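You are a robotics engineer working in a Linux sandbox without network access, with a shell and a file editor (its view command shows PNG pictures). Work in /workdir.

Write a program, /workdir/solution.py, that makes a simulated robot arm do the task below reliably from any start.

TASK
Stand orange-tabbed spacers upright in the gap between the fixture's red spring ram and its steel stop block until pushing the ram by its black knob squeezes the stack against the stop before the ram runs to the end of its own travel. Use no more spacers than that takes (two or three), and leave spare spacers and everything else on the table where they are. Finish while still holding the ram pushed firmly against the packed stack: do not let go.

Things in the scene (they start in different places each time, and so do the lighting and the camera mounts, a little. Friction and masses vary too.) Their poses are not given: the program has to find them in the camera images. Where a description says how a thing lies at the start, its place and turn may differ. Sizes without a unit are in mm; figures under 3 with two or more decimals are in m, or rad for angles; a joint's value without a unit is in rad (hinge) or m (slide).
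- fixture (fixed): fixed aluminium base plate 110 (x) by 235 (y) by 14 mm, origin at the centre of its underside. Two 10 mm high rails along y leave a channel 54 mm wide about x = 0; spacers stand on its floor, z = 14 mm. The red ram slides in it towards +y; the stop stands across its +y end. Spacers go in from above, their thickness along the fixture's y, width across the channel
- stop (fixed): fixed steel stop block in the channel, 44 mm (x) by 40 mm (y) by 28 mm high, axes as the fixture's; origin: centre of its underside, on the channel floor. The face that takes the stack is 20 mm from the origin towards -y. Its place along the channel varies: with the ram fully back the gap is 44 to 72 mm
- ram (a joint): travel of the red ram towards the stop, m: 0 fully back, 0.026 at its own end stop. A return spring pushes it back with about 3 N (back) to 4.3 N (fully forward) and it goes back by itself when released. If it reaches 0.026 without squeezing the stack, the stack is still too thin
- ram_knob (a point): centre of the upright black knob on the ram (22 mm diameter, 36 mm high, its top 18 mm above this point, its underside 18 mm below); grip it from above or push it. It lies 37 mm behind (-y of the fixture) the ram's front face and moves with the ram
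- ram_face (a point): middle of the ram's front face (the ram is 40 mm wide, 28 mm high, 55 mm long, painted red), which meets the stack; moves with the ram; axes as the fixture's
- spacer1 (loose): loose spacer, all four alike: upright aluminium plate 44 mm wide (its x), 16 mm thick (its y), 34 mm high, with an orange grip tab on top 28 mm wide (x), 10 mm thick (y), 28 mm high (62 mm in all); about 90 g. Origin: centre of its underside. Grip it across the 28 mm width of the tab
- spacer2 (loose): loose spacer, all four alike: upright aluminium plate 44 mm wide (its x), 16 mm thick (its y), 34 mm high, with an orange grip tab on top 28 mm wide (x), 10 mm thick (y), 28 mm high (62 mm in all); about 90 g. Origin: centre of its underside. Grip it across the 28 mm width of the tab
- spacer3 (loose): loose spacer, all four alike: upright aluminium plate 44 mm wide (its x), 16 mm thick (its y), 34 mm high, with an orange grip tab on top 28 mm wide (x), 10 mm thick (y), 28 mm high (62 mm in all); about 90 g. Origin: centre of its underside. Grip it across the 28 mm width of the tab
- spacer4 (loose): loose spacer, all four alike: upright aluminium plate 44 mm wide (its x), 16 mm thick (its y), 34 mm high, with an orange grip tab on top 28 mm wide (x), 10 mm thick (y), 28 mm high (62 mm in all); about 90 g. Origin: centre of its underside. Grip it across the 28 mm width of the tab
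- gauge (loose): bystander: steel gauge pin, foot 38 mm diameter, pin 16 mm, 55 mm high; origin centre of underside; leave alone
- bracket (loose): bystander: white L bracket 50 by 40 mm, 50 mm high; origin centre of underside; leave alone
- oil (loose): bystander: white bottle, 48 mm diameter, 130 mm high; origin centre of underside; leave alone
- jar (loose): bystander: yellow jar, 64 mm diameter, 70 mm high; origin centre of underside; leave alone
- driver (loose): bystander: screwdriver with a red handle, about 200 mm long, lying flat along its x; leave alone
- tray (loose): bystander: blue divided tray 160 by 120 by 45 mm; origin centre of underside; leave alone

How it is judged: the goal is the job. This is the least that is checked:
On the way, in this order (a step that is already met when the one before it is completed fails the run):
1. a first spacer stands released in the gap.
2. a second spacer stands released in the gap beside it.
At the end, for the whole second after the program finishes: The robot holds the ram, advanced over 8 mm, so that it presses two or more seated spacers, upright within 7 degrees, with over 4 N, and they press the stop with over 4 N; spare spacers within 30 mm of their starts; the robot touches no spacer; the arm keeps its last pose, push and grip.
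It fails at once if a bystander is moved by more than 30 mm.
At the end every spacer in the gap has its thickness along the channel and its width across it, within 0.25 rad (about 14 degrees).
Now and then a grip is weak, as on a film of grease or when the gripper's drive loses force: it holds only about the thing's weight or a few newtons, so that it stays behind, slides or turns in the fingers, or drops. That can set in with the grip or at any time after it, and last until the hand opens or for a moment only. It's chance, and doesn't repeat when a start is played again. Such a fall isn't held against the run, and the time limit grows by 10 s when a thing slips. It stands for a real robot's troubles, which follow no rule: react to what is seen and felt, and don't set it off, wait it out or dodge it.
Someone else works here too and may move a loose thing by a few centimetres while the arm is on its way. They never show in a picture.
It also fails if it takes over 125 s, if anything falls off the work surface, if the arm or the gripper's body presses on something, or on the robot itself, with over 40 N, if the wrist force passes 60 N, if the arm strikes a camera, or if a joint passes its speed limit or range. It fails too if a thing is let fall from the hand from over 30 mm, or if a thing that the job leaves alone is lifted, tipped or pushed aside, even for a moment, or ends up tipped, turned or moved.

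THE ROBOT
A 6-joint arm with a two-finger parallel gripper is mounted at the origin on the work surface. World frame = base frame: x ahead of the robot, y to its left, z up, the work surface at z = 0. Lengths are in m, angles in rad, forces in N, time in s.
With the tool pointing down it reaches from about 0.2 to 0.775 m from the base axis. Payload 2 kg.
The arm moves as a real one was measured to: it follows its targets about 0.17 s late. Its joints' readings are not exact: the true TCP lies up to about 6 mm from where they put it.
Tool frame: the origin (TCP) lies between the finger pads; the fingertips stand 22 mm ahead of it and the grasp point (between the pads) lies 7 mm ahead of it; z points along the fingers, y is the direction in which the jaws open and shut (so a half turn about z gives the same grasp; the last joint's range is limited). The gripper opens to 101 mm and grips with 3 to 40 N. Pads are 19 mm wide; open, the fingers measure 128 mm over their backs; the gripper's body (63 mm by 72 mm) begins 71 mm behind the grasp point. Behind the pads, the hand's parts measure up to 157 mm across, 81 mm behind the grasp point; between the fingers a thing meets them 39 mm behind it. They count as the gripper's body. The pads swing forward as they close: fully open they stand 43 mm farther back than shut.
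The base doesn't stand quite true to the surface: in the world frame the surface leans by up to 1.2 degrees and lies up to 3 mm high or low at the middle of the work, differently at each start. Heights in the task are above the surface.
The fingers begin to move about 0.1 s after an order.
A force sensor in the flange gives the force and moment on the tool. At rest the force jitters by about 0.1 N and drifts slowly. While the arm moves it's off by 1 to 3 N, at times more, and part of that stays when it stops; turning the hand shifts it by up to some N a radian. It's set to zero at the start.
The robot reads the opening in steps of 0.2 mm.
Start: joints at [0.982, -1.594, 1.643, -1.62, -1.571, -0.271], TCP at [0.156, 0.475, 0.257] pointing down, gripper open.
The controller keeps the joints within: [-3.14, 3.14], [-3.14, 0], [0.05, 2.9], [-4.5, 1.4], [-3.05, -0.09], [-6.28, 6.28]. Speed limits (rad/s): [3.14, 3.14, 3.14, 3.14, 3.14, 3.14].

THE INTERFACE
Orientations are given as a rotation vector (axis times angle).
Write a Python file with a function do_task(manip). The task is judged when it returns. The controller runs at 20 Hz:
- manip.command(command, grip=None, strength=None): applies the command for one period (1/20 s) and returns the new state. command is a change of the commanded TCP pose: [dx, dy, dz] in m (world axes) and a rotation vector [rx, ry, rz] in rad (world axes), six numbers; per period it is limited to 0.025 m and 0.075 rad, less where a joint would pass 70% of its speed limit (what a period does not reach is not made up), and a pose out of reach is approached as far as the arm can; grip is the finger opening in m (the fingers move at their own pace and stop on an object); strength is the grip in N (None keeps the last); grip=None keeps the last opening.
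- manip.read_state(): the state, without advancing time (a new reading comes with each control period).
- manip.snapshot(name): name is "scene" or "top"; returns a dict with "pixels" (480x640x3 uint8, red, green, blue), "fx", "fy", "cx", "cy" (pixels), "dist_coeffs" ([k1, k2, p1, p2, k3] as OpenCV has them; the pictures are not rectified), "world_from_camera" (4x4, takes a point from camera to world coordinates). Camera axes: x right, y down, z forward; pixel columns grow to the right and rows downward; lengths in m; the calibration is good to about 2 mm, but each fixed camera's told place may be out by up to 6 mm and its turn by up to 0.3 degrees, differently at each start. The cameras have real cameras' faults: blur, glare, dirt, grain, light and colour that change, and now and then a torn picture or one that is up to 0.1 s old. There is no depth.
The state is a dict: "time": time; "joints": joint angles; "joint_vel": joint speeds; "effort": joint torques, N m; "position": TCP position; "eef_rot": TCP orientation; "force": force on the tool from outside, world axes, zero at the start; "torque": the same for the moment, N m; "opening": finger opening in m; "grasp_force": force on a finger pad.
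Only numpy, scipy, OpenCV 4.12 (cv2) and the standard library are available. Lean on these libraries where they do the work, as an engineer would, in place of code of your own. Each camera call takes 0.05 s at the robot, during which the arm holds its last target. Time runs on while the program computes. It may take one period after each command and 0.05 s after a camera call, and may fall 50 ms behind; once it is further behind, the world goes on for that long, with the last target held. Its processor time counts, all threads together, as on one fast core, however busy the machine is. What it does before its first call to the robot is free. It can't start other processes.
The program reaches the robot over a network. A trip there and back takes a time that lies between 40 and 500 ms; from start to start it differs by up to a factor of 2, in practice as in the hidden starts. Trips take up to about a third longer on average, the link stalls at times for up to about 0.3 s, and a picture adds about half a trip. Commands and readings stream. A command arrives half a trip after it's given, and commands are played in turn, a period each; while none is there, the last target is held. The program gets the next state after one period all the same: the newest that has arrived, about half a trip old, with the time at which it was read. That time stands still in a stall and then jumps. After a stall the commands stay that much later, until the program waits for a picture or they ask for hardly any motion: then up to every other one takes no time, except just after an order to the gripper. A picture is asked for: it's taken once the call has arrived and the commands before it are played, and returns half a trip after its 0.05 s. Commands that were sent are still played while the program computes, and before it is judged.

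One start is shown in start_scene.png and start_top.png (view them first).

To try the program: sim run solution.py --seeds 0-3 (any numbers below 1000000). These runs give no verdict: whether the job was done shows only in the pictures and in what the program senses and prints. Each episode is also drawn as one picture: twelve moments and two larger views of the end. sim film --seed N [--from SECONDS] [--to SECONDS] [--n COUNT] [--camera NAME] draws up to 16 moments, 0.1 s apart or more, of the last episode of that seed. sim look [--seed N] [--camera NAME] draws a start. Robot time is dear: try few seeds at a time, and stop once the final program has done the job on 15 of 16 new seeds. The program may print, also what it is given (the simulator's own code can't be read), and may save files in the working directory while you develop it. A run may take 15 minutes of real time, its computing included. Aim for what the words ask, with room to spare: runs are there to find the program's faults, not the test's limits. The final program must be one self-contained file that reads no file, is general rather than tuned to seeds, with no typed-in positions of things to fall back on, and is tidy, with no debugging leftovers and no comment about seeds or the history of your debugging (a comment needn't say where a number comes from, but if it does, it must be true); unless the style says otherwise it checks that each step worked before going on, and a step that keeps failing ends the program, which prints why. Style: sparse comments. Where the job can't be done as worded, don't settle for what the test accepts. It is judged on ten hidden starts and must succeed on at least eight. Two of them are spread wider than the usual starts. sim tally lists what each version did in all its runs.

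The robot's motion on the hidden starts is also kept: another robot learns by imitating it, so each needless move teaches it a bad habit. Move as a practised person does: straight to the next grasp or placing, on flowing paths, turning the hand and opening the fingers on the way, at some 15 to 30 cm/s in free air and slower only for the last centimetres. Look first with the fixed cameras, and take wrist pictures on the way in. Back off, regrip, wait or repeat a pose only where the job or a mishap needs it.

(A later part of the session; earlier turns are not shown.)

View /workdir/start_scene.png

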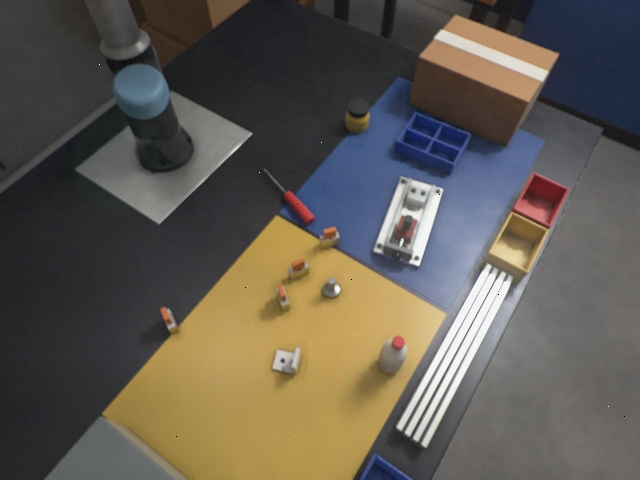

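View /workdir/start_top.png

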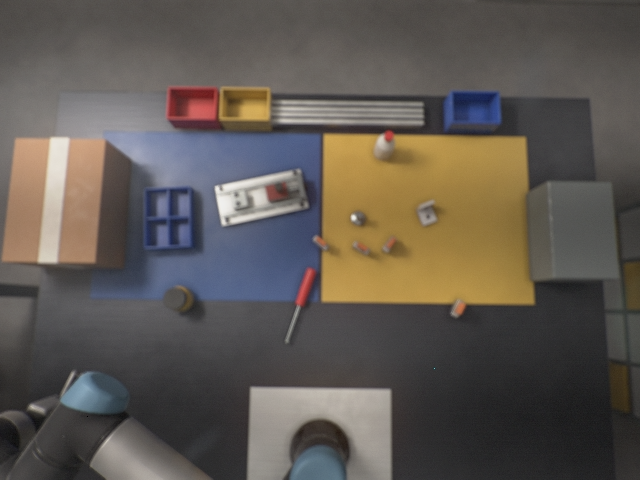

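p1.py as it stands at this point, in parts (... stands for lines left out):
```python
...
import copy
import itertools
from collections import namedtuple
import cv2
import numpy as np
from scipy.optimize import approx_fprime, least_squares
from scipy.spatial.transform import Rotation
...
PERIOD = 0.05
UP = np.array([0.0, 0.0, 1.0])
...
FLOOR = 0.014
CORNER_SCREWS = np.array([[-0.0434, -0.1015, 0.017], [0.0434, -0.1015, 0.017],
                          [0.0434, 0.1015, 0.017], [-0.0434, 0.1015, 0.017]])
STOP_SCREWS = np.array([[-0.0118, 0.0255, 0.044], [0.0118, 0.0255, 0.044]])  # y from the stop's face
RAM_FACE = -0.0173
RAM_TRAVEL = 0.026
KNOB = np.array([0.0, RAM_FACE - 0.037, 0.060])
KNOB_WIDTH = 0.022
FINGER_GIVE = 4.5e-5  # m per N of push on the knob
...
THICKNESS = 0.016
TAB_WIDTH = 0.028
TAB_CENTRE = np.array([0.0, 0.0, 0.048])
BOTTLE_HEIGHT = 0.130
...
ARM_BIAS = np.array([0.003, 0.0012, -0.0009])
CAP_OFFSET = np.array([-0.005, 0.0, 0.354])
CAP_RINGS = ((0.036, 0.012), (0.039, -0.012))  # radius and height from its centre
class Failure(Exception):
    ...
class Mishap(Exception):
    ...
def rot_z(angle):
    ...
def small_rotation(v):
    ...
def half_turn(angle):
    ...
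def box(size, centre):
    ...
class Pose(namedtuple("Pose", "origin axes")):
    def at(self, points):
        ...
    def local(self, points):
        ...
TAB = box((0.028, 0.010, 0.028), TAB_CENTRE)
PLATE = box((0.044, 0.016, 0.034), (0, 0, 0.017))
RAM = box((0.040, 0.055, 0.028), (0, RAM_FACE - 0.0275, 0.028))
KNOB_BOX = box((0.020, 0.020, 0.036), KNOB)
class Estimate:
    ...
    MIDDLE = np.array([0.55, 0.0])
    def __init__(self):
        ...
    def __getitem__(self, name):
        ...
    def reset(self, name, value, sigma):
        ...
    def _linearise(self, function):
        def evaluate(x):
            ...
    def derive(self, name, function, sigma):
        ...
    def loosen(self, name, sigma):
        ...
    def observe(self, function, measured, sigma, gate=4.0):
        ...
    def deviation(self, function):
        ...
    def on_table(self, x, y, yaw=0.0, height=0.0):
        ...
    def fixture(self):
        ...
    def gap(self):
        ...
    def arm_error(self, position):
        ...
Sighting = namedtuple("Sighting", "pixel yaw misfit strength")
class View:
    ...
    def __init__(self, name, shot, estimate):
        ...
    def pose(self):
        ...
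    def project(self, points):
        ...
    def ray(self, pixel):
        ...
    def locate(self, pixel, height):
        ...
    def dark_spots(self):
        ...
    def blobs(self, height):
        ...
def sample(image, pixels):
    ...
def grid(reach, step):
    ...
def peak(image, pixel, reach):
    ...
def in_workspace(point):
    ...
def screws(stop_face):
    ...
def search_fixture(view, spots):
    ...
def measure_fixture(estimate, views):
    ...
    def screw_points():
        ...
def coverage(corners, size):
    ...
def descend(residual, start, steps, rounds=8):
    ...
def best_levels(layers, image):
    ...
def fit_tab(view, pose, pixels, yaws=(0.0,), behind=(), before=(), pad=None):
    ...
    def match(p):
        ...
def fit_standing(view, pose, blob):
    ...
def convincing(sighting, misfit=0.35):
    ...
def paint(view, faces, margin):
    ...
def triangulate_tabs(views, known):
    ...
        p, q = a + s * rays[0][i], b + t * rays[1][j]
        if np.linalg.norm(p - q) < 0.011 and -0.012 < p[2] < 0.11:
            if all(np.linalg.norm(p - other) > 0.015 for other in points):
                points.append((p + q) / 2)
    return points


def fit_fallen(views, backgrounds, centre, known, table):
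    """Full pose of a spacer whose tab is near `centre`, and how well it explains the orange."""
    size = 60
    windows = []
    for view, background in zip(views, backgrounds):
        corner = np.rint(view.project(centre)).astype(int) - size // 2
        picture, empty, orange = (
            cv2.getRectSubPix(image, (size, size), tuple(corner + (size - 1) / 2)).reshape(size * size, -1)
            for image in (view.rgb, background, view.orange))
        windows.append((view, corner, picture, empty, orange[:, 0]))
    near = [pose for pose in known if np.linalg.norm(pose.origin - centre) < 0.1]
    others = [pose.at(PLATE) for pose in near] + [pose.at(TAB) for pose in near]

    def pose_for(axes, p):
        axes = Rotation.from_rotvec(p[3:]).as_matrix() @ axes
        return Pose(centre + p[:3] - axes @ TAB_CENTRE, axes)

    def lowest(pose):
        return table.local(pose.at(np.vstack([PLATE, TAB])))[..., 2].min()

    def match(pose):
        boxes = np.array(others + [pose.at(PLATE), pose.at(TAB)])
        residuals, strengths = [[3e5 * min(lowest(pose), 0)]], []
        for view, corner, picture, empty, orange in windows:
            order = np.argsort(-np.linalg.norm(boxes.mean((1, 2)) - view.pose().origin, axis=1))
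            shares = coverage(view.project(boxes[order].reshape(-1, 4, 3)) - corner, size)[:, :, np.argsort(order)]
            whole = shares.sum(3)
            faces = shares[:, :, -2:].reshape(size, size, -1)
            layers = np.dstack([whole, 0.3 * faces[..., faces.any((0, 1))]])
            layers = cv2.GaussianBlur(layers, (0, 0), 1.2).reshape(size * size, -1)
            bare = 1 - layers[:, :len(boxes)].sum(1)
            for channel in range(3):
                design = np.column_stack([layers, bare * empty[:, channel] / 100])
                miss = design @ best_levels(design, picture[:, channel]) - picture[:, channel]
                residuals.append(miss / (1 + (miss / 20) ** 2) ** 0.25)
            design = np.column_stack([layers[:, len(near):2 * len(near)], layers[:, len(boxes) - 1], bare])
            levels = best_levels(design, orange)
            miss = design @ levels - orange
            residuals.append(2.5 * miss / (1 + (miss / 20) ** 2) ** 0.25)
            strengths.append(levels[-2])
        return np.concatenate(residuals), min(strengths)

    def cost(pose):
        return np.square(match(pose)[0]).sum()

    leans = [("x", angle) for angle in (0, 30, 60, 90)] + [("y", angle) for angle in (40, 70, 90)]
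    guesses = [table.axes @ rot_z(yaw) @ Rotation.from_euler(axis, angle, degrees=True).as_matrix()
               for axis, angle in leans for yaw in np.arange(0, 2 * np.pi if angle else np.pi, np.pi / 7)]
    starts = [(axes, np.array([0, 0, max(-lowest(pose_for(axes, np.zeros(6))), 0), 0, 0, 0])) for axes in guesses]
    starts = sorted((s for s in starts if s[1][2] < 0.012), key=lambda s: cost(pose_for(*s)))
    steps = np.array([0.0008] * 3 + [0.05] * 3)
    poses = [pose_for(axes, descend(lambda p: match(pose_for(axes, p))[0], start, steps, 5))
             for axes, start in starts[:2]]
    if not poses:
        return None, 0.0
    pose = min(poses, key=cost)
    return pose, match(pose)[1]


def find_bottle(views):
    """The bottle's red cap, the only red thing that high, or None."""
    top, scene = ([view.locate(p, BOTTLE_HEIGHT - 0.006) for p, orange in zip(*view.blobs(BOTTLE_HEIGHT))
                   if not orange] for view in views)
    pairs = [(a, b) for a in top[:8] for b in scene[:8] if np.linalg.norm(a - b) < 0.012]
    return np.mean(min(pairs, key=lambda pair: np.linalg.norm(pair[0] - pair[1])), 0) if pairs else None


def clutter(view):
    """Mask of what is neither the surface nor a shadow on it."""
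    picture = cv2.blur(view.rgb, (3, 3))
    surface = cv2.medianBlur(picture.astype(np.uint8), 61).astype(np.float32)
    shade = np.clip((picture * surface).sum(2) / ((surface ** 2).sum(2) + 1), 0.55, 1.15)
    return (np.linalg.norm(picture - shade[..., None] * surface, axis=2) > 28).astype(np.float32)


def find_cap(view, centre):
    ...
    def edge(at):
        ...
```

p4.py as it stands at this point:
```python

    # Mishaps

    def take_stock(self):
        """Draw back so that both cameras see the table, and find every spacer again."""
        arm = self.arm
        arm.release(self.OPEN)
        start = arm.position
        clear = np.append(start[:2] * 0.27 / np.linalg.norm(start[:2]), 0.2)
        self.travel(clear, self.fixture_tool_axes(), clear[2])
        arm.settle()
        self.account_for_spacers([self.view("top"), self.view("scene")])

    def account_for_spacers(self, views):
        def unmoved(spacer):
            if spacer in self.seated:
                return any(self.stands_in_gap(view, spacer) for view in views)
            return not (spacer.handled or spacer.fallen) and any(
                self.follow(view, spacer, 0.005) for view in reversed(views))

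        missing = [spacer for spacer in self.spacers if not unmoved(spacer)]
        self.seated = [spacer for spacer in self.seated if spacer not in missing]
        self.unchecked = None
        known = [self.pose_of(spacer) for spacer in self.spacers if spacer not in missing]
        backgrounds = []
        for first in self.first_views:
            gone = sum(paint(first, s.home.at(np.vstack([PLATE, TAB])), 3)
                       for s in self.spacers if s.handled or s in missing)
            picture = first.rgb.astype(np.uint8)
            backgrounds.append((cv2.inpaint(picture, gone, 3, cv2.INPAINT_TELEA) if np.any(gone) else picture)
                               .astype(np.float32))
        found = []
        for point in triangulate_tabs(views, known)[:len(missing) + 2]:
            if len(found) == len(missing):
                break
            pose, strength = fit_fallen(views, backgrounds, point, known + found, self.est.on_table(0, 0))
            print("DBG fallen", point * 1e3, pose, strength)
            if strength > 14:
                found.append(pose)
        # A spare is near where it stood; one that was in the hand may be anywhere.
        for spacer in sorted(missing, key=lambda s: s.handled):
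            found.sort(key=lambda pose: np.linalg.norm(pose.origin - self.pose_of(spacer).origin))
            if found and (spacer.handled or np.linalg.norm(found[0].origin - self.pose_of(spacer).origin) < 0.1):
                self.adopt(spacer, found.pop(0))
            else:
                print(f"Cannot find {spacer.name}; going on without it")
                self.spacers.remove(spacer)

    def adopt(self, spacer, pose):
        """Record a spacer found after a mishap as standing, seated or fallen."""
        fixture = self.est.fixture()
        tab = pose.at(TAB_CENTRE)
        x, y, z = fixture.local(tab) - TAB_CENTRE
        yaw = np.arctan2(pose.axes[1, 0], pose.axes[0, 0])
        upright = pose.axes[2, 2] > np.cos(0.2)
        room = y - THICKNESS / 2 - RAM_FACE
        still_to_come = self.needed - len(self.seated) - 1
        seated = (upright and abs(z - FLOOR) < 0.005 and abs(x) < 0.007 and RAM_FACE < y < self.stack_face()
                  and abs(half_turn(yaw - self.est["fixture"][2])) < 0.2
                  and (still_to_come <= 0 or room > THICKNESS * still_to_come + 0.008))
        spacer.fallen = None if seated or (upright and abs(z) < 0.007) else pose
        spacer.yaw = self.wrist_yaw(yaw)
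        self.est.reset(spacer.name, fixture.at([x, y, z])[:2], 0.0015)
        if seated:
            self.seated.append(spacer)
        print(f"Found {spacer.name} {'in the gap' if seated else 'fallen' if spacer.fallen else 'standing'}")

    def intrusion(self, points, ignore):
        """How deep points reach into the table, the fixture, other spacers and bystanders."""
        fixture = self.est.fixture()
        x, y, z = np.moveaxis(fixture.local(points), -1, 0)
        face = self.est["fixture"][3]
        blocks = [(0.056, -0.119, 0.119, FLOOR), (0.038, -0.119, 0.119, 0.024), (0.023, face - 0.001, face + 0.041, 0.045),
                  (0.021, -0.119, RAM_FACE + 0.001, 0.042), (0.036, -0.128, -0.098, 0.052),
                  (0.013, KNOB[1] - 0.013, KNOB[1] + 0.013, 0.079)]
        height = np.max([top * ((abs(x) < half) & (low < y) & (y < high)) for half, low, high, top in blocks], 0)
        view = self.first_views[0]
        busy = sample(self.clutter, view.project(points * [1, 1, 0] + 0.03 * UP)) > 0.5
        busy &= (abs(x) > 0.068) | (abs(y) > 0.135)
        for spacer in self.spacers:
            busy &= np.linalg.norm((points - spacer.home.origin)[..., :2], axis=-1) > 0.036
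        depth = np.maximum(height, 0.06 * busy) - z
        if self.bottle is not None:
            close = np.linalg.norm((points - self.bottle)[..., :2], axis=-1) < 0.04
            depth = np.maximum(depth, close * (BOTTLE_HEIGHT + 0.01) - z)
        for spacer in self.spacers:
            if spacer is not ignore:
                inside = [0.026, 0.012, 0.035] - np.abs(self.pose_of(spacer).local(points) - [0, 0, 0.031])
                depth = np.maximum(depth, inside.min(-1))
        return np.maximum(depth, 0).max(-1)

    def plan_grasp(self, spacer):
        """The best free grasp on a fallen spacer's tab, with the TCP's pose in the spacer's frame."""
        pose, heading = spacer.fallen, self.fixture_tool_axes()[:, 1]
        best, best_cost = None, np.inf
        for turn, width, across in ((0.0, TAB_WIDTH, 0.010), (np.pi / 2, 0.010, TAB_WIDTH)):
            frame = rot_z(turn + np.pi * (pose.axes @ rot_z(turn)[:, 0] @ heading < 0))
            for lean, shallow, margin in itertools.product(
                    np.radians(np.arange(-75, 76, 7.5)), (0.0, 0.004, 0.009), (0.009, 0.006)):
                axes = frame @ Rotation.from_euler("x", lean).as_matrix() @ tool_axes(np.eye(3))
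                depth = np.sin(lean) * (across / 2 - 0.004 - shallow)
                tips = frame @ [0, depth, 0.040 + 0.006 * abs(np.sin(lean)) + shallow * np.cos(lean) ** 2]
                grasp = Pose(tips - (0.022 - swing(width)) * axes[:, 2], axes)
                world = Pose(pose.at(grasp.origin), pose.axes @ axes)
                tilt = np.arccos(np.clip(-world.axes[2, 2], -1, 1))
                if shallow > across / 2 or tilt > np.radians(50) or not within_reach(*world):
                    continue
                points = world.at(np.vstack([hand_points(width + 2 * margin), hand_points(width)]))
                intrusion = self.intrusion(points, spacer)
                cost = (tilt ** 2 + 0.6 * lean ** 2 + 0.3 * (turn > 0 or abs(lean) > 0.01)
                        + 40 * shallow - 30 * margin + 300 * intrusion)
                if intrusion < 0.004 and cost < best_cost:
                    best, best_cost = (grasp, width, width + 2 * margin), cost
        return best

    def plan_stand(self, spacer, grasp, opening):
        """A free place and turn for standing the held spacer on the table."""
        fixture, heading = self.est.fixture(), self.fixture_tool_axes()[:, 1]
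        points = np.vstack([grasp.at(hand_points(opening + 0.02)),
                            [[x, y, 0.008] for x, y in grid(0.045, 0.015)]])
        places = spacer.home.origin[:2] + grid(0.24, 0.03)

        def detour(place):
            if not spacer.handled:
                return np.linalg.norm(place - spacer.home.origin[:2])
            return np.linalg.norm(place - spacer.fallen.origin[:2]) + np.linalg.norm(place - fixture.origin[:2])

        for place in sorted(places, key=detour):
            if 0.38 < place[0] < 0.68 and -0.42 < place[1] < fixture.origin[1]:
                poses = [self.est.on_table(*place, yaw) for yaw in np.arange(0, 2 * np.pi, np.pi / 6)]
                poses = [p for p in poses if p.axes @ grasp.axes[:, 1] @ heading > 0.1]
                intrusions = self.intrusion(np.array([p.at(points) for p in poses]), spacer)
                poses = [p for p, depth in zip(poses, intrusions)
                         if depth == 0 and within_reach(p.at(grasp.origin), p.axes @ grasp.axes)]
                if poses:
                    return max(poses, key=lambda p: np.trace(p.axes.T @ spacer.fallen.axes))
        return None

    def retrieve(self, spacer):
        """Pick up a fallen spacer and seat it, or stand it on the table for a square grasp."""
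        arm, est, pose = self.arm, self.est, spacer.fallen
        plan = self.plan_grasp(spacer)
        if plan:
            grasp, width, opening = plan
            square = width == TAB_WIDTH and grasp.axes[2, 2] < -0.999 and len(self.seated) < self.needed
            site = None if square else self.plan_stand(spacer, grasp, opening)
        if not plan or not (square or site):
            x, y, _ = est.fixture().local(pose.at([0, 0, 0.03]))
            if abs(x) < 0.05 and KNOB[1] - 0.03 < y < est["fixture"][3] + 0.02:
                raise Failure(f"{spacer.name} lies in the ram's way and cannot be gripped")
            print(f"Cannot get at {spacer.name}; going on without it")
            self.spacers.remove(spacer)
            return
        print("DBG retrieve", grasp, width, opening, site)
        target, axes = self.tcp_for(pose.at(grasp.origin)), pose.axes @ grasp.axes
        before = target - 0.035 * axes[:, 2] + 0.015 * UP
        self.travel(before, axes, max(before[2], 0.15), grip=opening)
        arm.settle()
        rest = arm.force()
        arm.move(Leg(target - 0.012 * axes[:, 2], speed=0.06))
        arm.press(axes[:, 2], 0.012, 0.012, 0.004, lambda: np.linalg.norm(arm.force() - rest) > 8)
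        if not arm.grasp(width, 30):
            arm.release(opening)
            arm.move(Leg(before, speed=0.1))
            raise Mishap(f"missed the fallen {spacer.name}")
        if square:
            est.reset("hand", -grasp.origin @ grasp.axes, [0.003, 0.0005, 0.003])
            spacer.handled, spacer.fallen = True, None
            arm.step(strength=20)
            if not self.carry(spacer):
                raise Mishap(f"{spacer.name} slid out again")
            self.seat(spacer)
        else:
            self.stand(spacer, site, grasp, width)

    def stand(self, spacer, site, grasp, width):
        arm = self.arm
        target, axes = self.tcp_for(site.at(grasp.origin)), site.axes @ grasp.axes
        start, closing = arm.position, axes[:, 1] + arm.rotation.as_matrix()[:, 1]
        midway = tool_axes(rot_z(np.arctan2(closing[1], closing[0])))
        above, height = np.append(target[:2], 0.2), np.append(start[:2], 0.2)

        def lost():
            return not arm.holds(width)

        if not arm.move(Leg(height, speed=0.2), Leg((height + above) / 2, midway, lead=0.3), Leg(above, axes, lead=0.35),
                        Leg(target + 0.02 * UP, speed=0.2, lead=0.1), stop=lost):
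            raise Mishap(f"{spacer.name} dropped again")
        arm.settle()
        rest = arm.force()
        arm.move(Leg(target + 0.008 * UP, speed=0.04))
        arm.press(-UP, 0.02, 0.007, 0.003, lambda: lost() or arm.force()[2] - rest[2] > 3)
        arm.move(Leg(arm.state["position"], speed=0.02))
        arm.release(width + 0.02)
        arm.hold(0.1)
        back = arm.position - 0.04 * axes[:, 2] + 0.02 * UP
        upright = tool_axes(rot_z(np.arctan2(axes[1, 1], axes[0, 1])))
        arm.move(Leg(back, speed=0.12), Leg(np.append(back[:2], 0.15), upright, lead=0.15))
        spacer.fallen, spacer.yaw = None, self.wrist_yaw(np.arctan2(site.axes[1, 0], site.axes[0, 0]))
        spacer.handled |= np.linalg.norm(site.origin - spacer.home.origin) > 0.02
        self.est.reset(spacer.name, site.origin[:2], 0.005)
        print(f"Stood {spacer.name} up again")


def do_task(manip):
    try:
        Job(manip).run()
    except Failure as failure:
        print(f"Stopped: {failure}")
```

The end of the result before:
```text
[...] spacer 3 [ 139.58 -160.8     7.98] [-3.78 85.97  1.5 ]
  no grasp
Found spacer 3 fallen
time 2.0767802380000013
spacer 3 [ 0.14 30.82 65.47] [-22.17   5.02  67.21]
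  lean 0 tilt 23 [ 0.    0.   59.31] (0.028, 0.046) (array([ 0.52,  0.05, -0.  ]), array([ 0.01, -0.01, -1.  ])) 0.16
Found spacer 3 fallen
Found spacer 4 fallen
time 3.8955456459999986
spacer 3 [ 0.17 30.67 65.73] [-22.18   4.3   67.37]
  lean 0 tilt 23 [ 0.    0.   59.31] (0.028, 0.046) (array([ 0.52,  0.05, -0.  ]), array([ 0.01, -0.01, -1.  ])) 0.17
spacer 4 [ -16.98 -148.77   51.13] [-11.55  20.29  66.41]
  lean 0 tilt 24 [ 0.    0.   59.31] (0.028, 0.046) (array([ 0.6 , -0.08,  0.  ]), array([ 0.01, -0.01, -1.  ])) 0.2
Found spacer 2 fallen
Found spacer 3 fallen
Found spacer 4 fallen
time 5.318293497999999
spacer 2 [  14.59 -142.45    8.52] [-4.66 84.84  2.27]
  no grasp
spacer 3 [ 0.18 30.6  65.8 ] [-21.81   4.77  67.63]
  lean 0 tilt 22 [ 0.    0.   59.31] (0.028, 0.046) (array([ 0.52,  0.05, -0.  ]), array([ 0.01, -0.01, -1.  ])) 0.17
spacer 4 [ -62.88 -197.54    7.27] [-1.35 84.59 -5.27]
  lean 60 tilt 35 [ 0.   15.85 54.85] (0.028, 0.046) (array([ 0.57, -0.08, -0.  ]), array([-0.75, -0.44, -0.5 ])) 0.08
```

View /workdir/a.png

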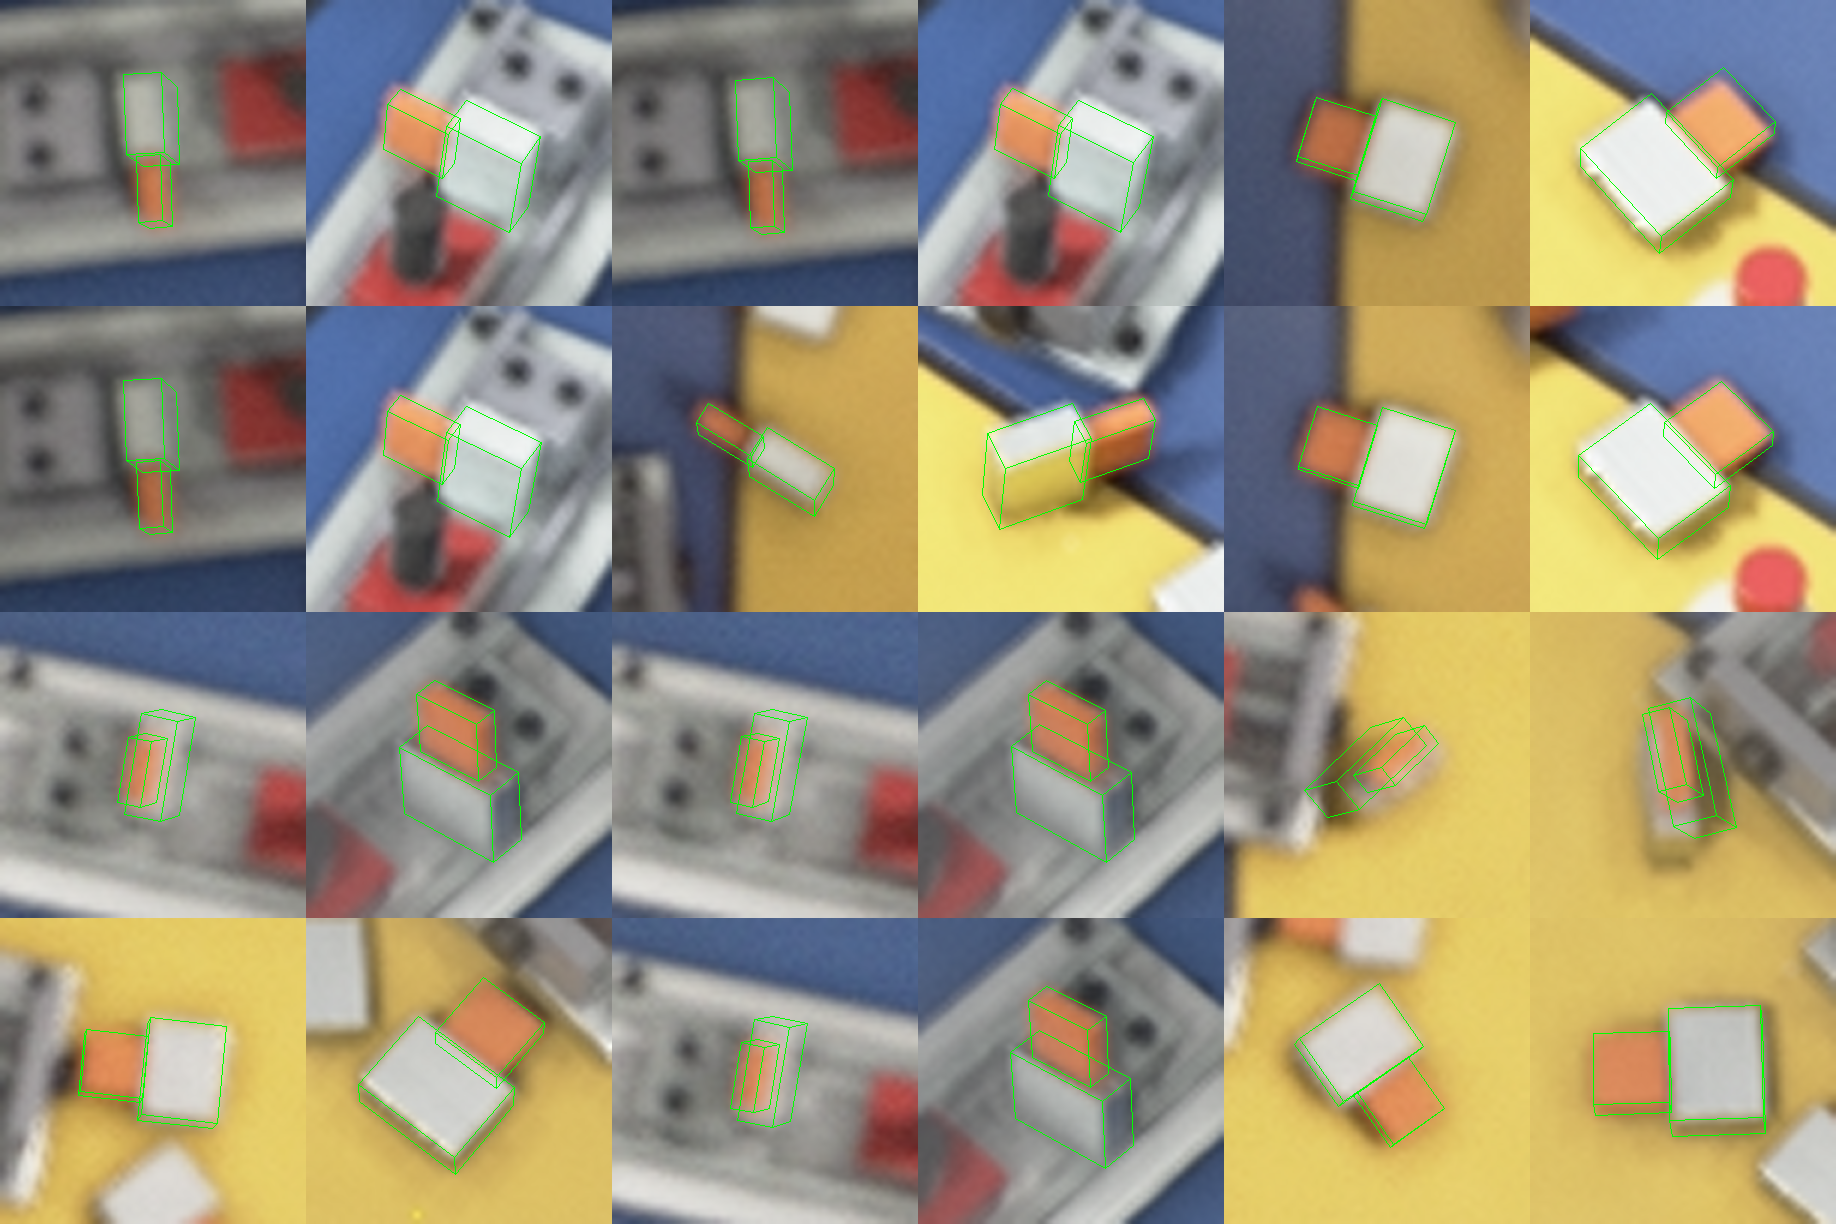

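```bash
cd /workdir; python3 - <<'E'
s=open('p1.py').read()
a=s.index("    def pose_for(axes, p):");b=s.index("    def match(pose):")
s=s[:a]+'''    def lowest(pose):
        return table.local(pose.at(np.vstack([PLATE, TAB])))[..., 2].min()

    def loose_pose(axes, p):
        axes = Rotation.from_rotvec(p[3:]).as_matrix() @ axes
        return Pose(centre + p[:3] - axes @ TAB_CENTRE, axes)

    def resting_pose(axes, p):
        pose = loose_pose(axes, np.array([p[0], p[1], 0, 0, 0, p[2]]))
        return Pose(pose.origin + (support - lowest(pose)) * UP, pose.axes)

'''+s[b:]
a=s.index("    leans = [(");b=s.index("def find_bottle")
s=s[:a]+'''    def best_fit(make_pose, leans, steps, gaps):
        guesses = [table.axes @ rot_z(yaw) @ Rotation.from_euler(axis, angle, degrees=True).as_matrix()
                   for axis, angle in leans for yaw in np.arange(0, 2 * np.pi if angle else np.pi, np.pi / 7)]
        guesses = [axes for axes in guesses if gaps[0] < lowest(loose_pose(axes, np.zeros(6))) - support < gaps[1]]
        if not guesses:
            return np.inf, None
        start = np.zeros(len(steps))
        axes = min(guesses, key=lambda axes: cost(make_pose(axes, start)))
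        pose = make_pose(axes, descend(lambda p: match(make_pose(axes, p))[0], start, np.array(steps), 6))
        return cost(pose), pose

    resting = best_fit(resting_pose, [("x", 0), ("x", 90), ("y", 90)], [0.0008, 0.0008, 0.05], (-0.012, 0.012))
    leaning = best_fit(loose_pose, [("x", 30), ("x", 60), ("x", 90), ("y", 35), ("y", 65), ("y", 90)],
                       [0.0008] * 3 + [0.05] * 3, (-0.02, 0.06))
    # Shadows and reflections suggest leans, so a leaning pose has to fit clearly better.
    pose = leaning[1] if leaning[0] < 0.8 * resting[0] else resting[1]
    print("costs", resting[0], leaning[0], leaning[0] / resting[0])
    return pose, match(pose)[1] if pose else 0.0


'''+s[b:]
s=s.replace("def fit_fallen(views, backgrounds, centre, known, table):","def fit_fallen(views, backgrounds, centre, known, table):").replace('''    size = 60
    windows = []''','''    size = 52
    x, y, _ = np.abs(table.local(centre))
    support = FLOOR if x < 0.05 and y < 0.115 else 0.0
    windows = []''')
s=s.replace('''and how well it explains the orange."""''','''and how orange that tab is.

    `table` is the fixture's pose, `backgrounds` are the views without the spacer.
    """''').replace("< 0.1]\n    others","< 0.085]\n    others")
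s=s.replace('''            for channel in range(3):
                design = np.column_stack([layers, bare * empty[:, channel] / 100])
                miss = design @ best_levels(design, picture[:, channel]) - picture[:, channel]
                residuals.append(miss / (1 + (miss / 20) ** 2) ** 0.25)
''','''            rest = picture - bare[:, None] * empty
            miss = rest - layers @ best_levels(layers, rest)
            shadow = np.clip((miss * empty).sum(1) / ((empty ** 2).sum(1) + 1), -0.5 * np.maximum(bare, 0), 0)
            miss = (miss - 0.8 * shadow[:, None] * empty).ravel()
            residuals.append(miss / (1 + (miss / 20) ** 2) ** 0.25)
''').replace('''        windows.append((view, corner, picture, empty, orange[:, 0]))''','''        gain = np.median((picture + 10) / (empty + 10), 0)
        windows.append((view, corner, picture, gain * empty, orange[:, 0]))''')
s=s.replace('''    return (np.linalg.norm(picture - shade[..., None] * surface, axis=2) > 28).astype(np.float32)''','''    mask = (np.linalg.norm(picture - shade[..., None] * surface, axis=2) > 28).astype(np.float32)
    mask = cv2.morphologyEx(mask, cv2.MORPH_CLOSE, np.ones((3, 3)))
    return cv2.morphologyEx(mask, cv2.MORPH_OPEN, np.ones((7, 7)))''')
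open('p1.py','w').write(s)
s=open('p4.py').read()
s=s.replace("known + found, self.est.on_table(0, 0))","known + found, self.est.fixture())")
open('p4.py','w').write(s)
E
OMP_NUM_THREADS=1 python3 rd.py keep/*.pkl
cat > t3.py <<'E'
from p1 import *
import pickle,glob
ims=[]
for f in sorted(glob.glob('data/st_*')):
    o=pickle.load(open(f,'rb'));e=Estimate();vs=[View(c,p,e) for c,p,_ in o[:2]];measure_fixture(e,vs);print(find_bottle(vs))
    im=vs[0].rgb[...,::-1].astype(np.uint8).copy();cv2.drawContours(im,cv2.findContours(clutter(vs[0]).astype(np.uint8),1,1)[0],-1,(0,255,0),1);ims.append(im[90:380,100:560])
ims.append(ims[0]*0)
cv2.imwrite('b.png',np.vstack([np.hstack(ims[i:i+4]) for i in range(0,16,4)]))
E
python3 t3.py
```

View /workdir/b.png

```text
costs 2729919.3529151157 2481617.4885231005 0.909044249191146
Found spacer 3 in the gap
time 1.263238785
spacer 3 [-0.3 32.  62. ] [ 0.47 -0.2  90.  ]
costs 965518.4524368288 1144041.0503856847 1.1848981730989094
Found spacer 4 standing
time 1.437514122
spacer 3 [ 0.54 30.75 62.  ] [ 0.44 -0.17 90.  ]
spacer 4 [ -16.22 -149.02   48.  ] [ 0.45  0.16 90.  ]
costs 2970159.616357323 3115976.738198321 1.0490940355656144
costs 1307191.2649118248 1386126.034294156 1.0603850190107074
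Found spacer 2 fallen
Found spacer 4 fallen
time 2.629112072
spacer 2 [  14.6  -142.77    8.05] [-0.44 90.   -0.17]
  no grasp
spacer 3 [ 0.58 30.68 62.  ] [ 0.44 -0.17 90.  ]
spacer 4 [ -63.3  -198.31    8.  ] [ 0.41 90.   -0.24]
  lean 60 tilt 30 [ 0.   15.85 54.85] (0.028, 0.046) (array([ 0.57, -0.05, -0.  ]), array([-0.75, -0.44, -0.5 ])) 0.07
costs 5335525.340291815 5327184.360577358 0.9984367088182546
Found spacer 1 fallen
time 1.2004241669999995
spacer 1 [-32.67  17.43  36.01] [-90.     0.15   0.52]
  no grasp
costs 4720743.762768416 2827276.368503583 0.5989048570697185
costs 5121000.162144254 5113470.723086293 0.9985296936497638
costs 1509064.6894099435 1510346.4623923064 1.000849382396499
Found spacer 2 standing
Found spacer 1 fallen
Found spacer 3 fallen
time 3.453431151
spacer 1 [-32.66  17.45  36.01] [-90.     0.15   0.52]
  no grasp
spacer 3 [ 138.97 -161.17    9.44] [ 3.9  86.12  0.39]
  lean 53 tilt 37 [ 0.   14.52 56.51] (0.028, 0.04) (array([ 0.62, -0.01, -0.  ]), array([ 0.39,  0.68, -0.61])) 0.04
costs 5569479.44434146 4030278.3232487426 0.723636448168144
costs 3332630.166380083 3290359.3578308383 0.9873160817615836
costs 5067529.644504555 5059818.561429049 0.998478334885743
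Found spacer 1 fallen
Found spacer 2 fallen
Found spacer 3 fallen
time 4.185629249
spacer 1 [-32.64  17.39  36.01] [-90.     0.15   0.52]
  no grasp
spacer 2 [  58.75 -147.31   22.  ] [-90.     0.32  -0.44]
  no grasp
spacer 3 [ 138.83 -160.51    8.41] [ 5.99 84.03  0.27]
  lean 45 tilt 45 [ 0.   15.77 59.89] (0.028, 0.046) (array([ 0.62, -0.04, -0.  ]), array([ 0.35,  0.61, -0.71])) 0.08
[ 0.71905037 -0.1119995   0.1229361 ]
[ 0.78510311 -0.09075089  0.12173954]
[ 0.73481143 -0.13088468  0.12494207]
[ 0.76462704 -0.16877688  0.11943828]
None
[ 0.78233511 -0.10721899  0.12211107]
[ 0.7219236  -0.11355464  0.12189708]
[ 0.77700431 -0.17688596  0.12047748]
[ 0.7307274  -0.08611745  0.12604068]
None
[ 0.74564093 -0.21494059  0.12401765]
[ 0.72888243 -0.09143103  0.12331168]
[ 0.77488439 -0.14624626  0.12263478]
[ 0.78325068 -0.19332864  0.12302284]
[ 0.74785785 -0.11774811  0.12259371]
```

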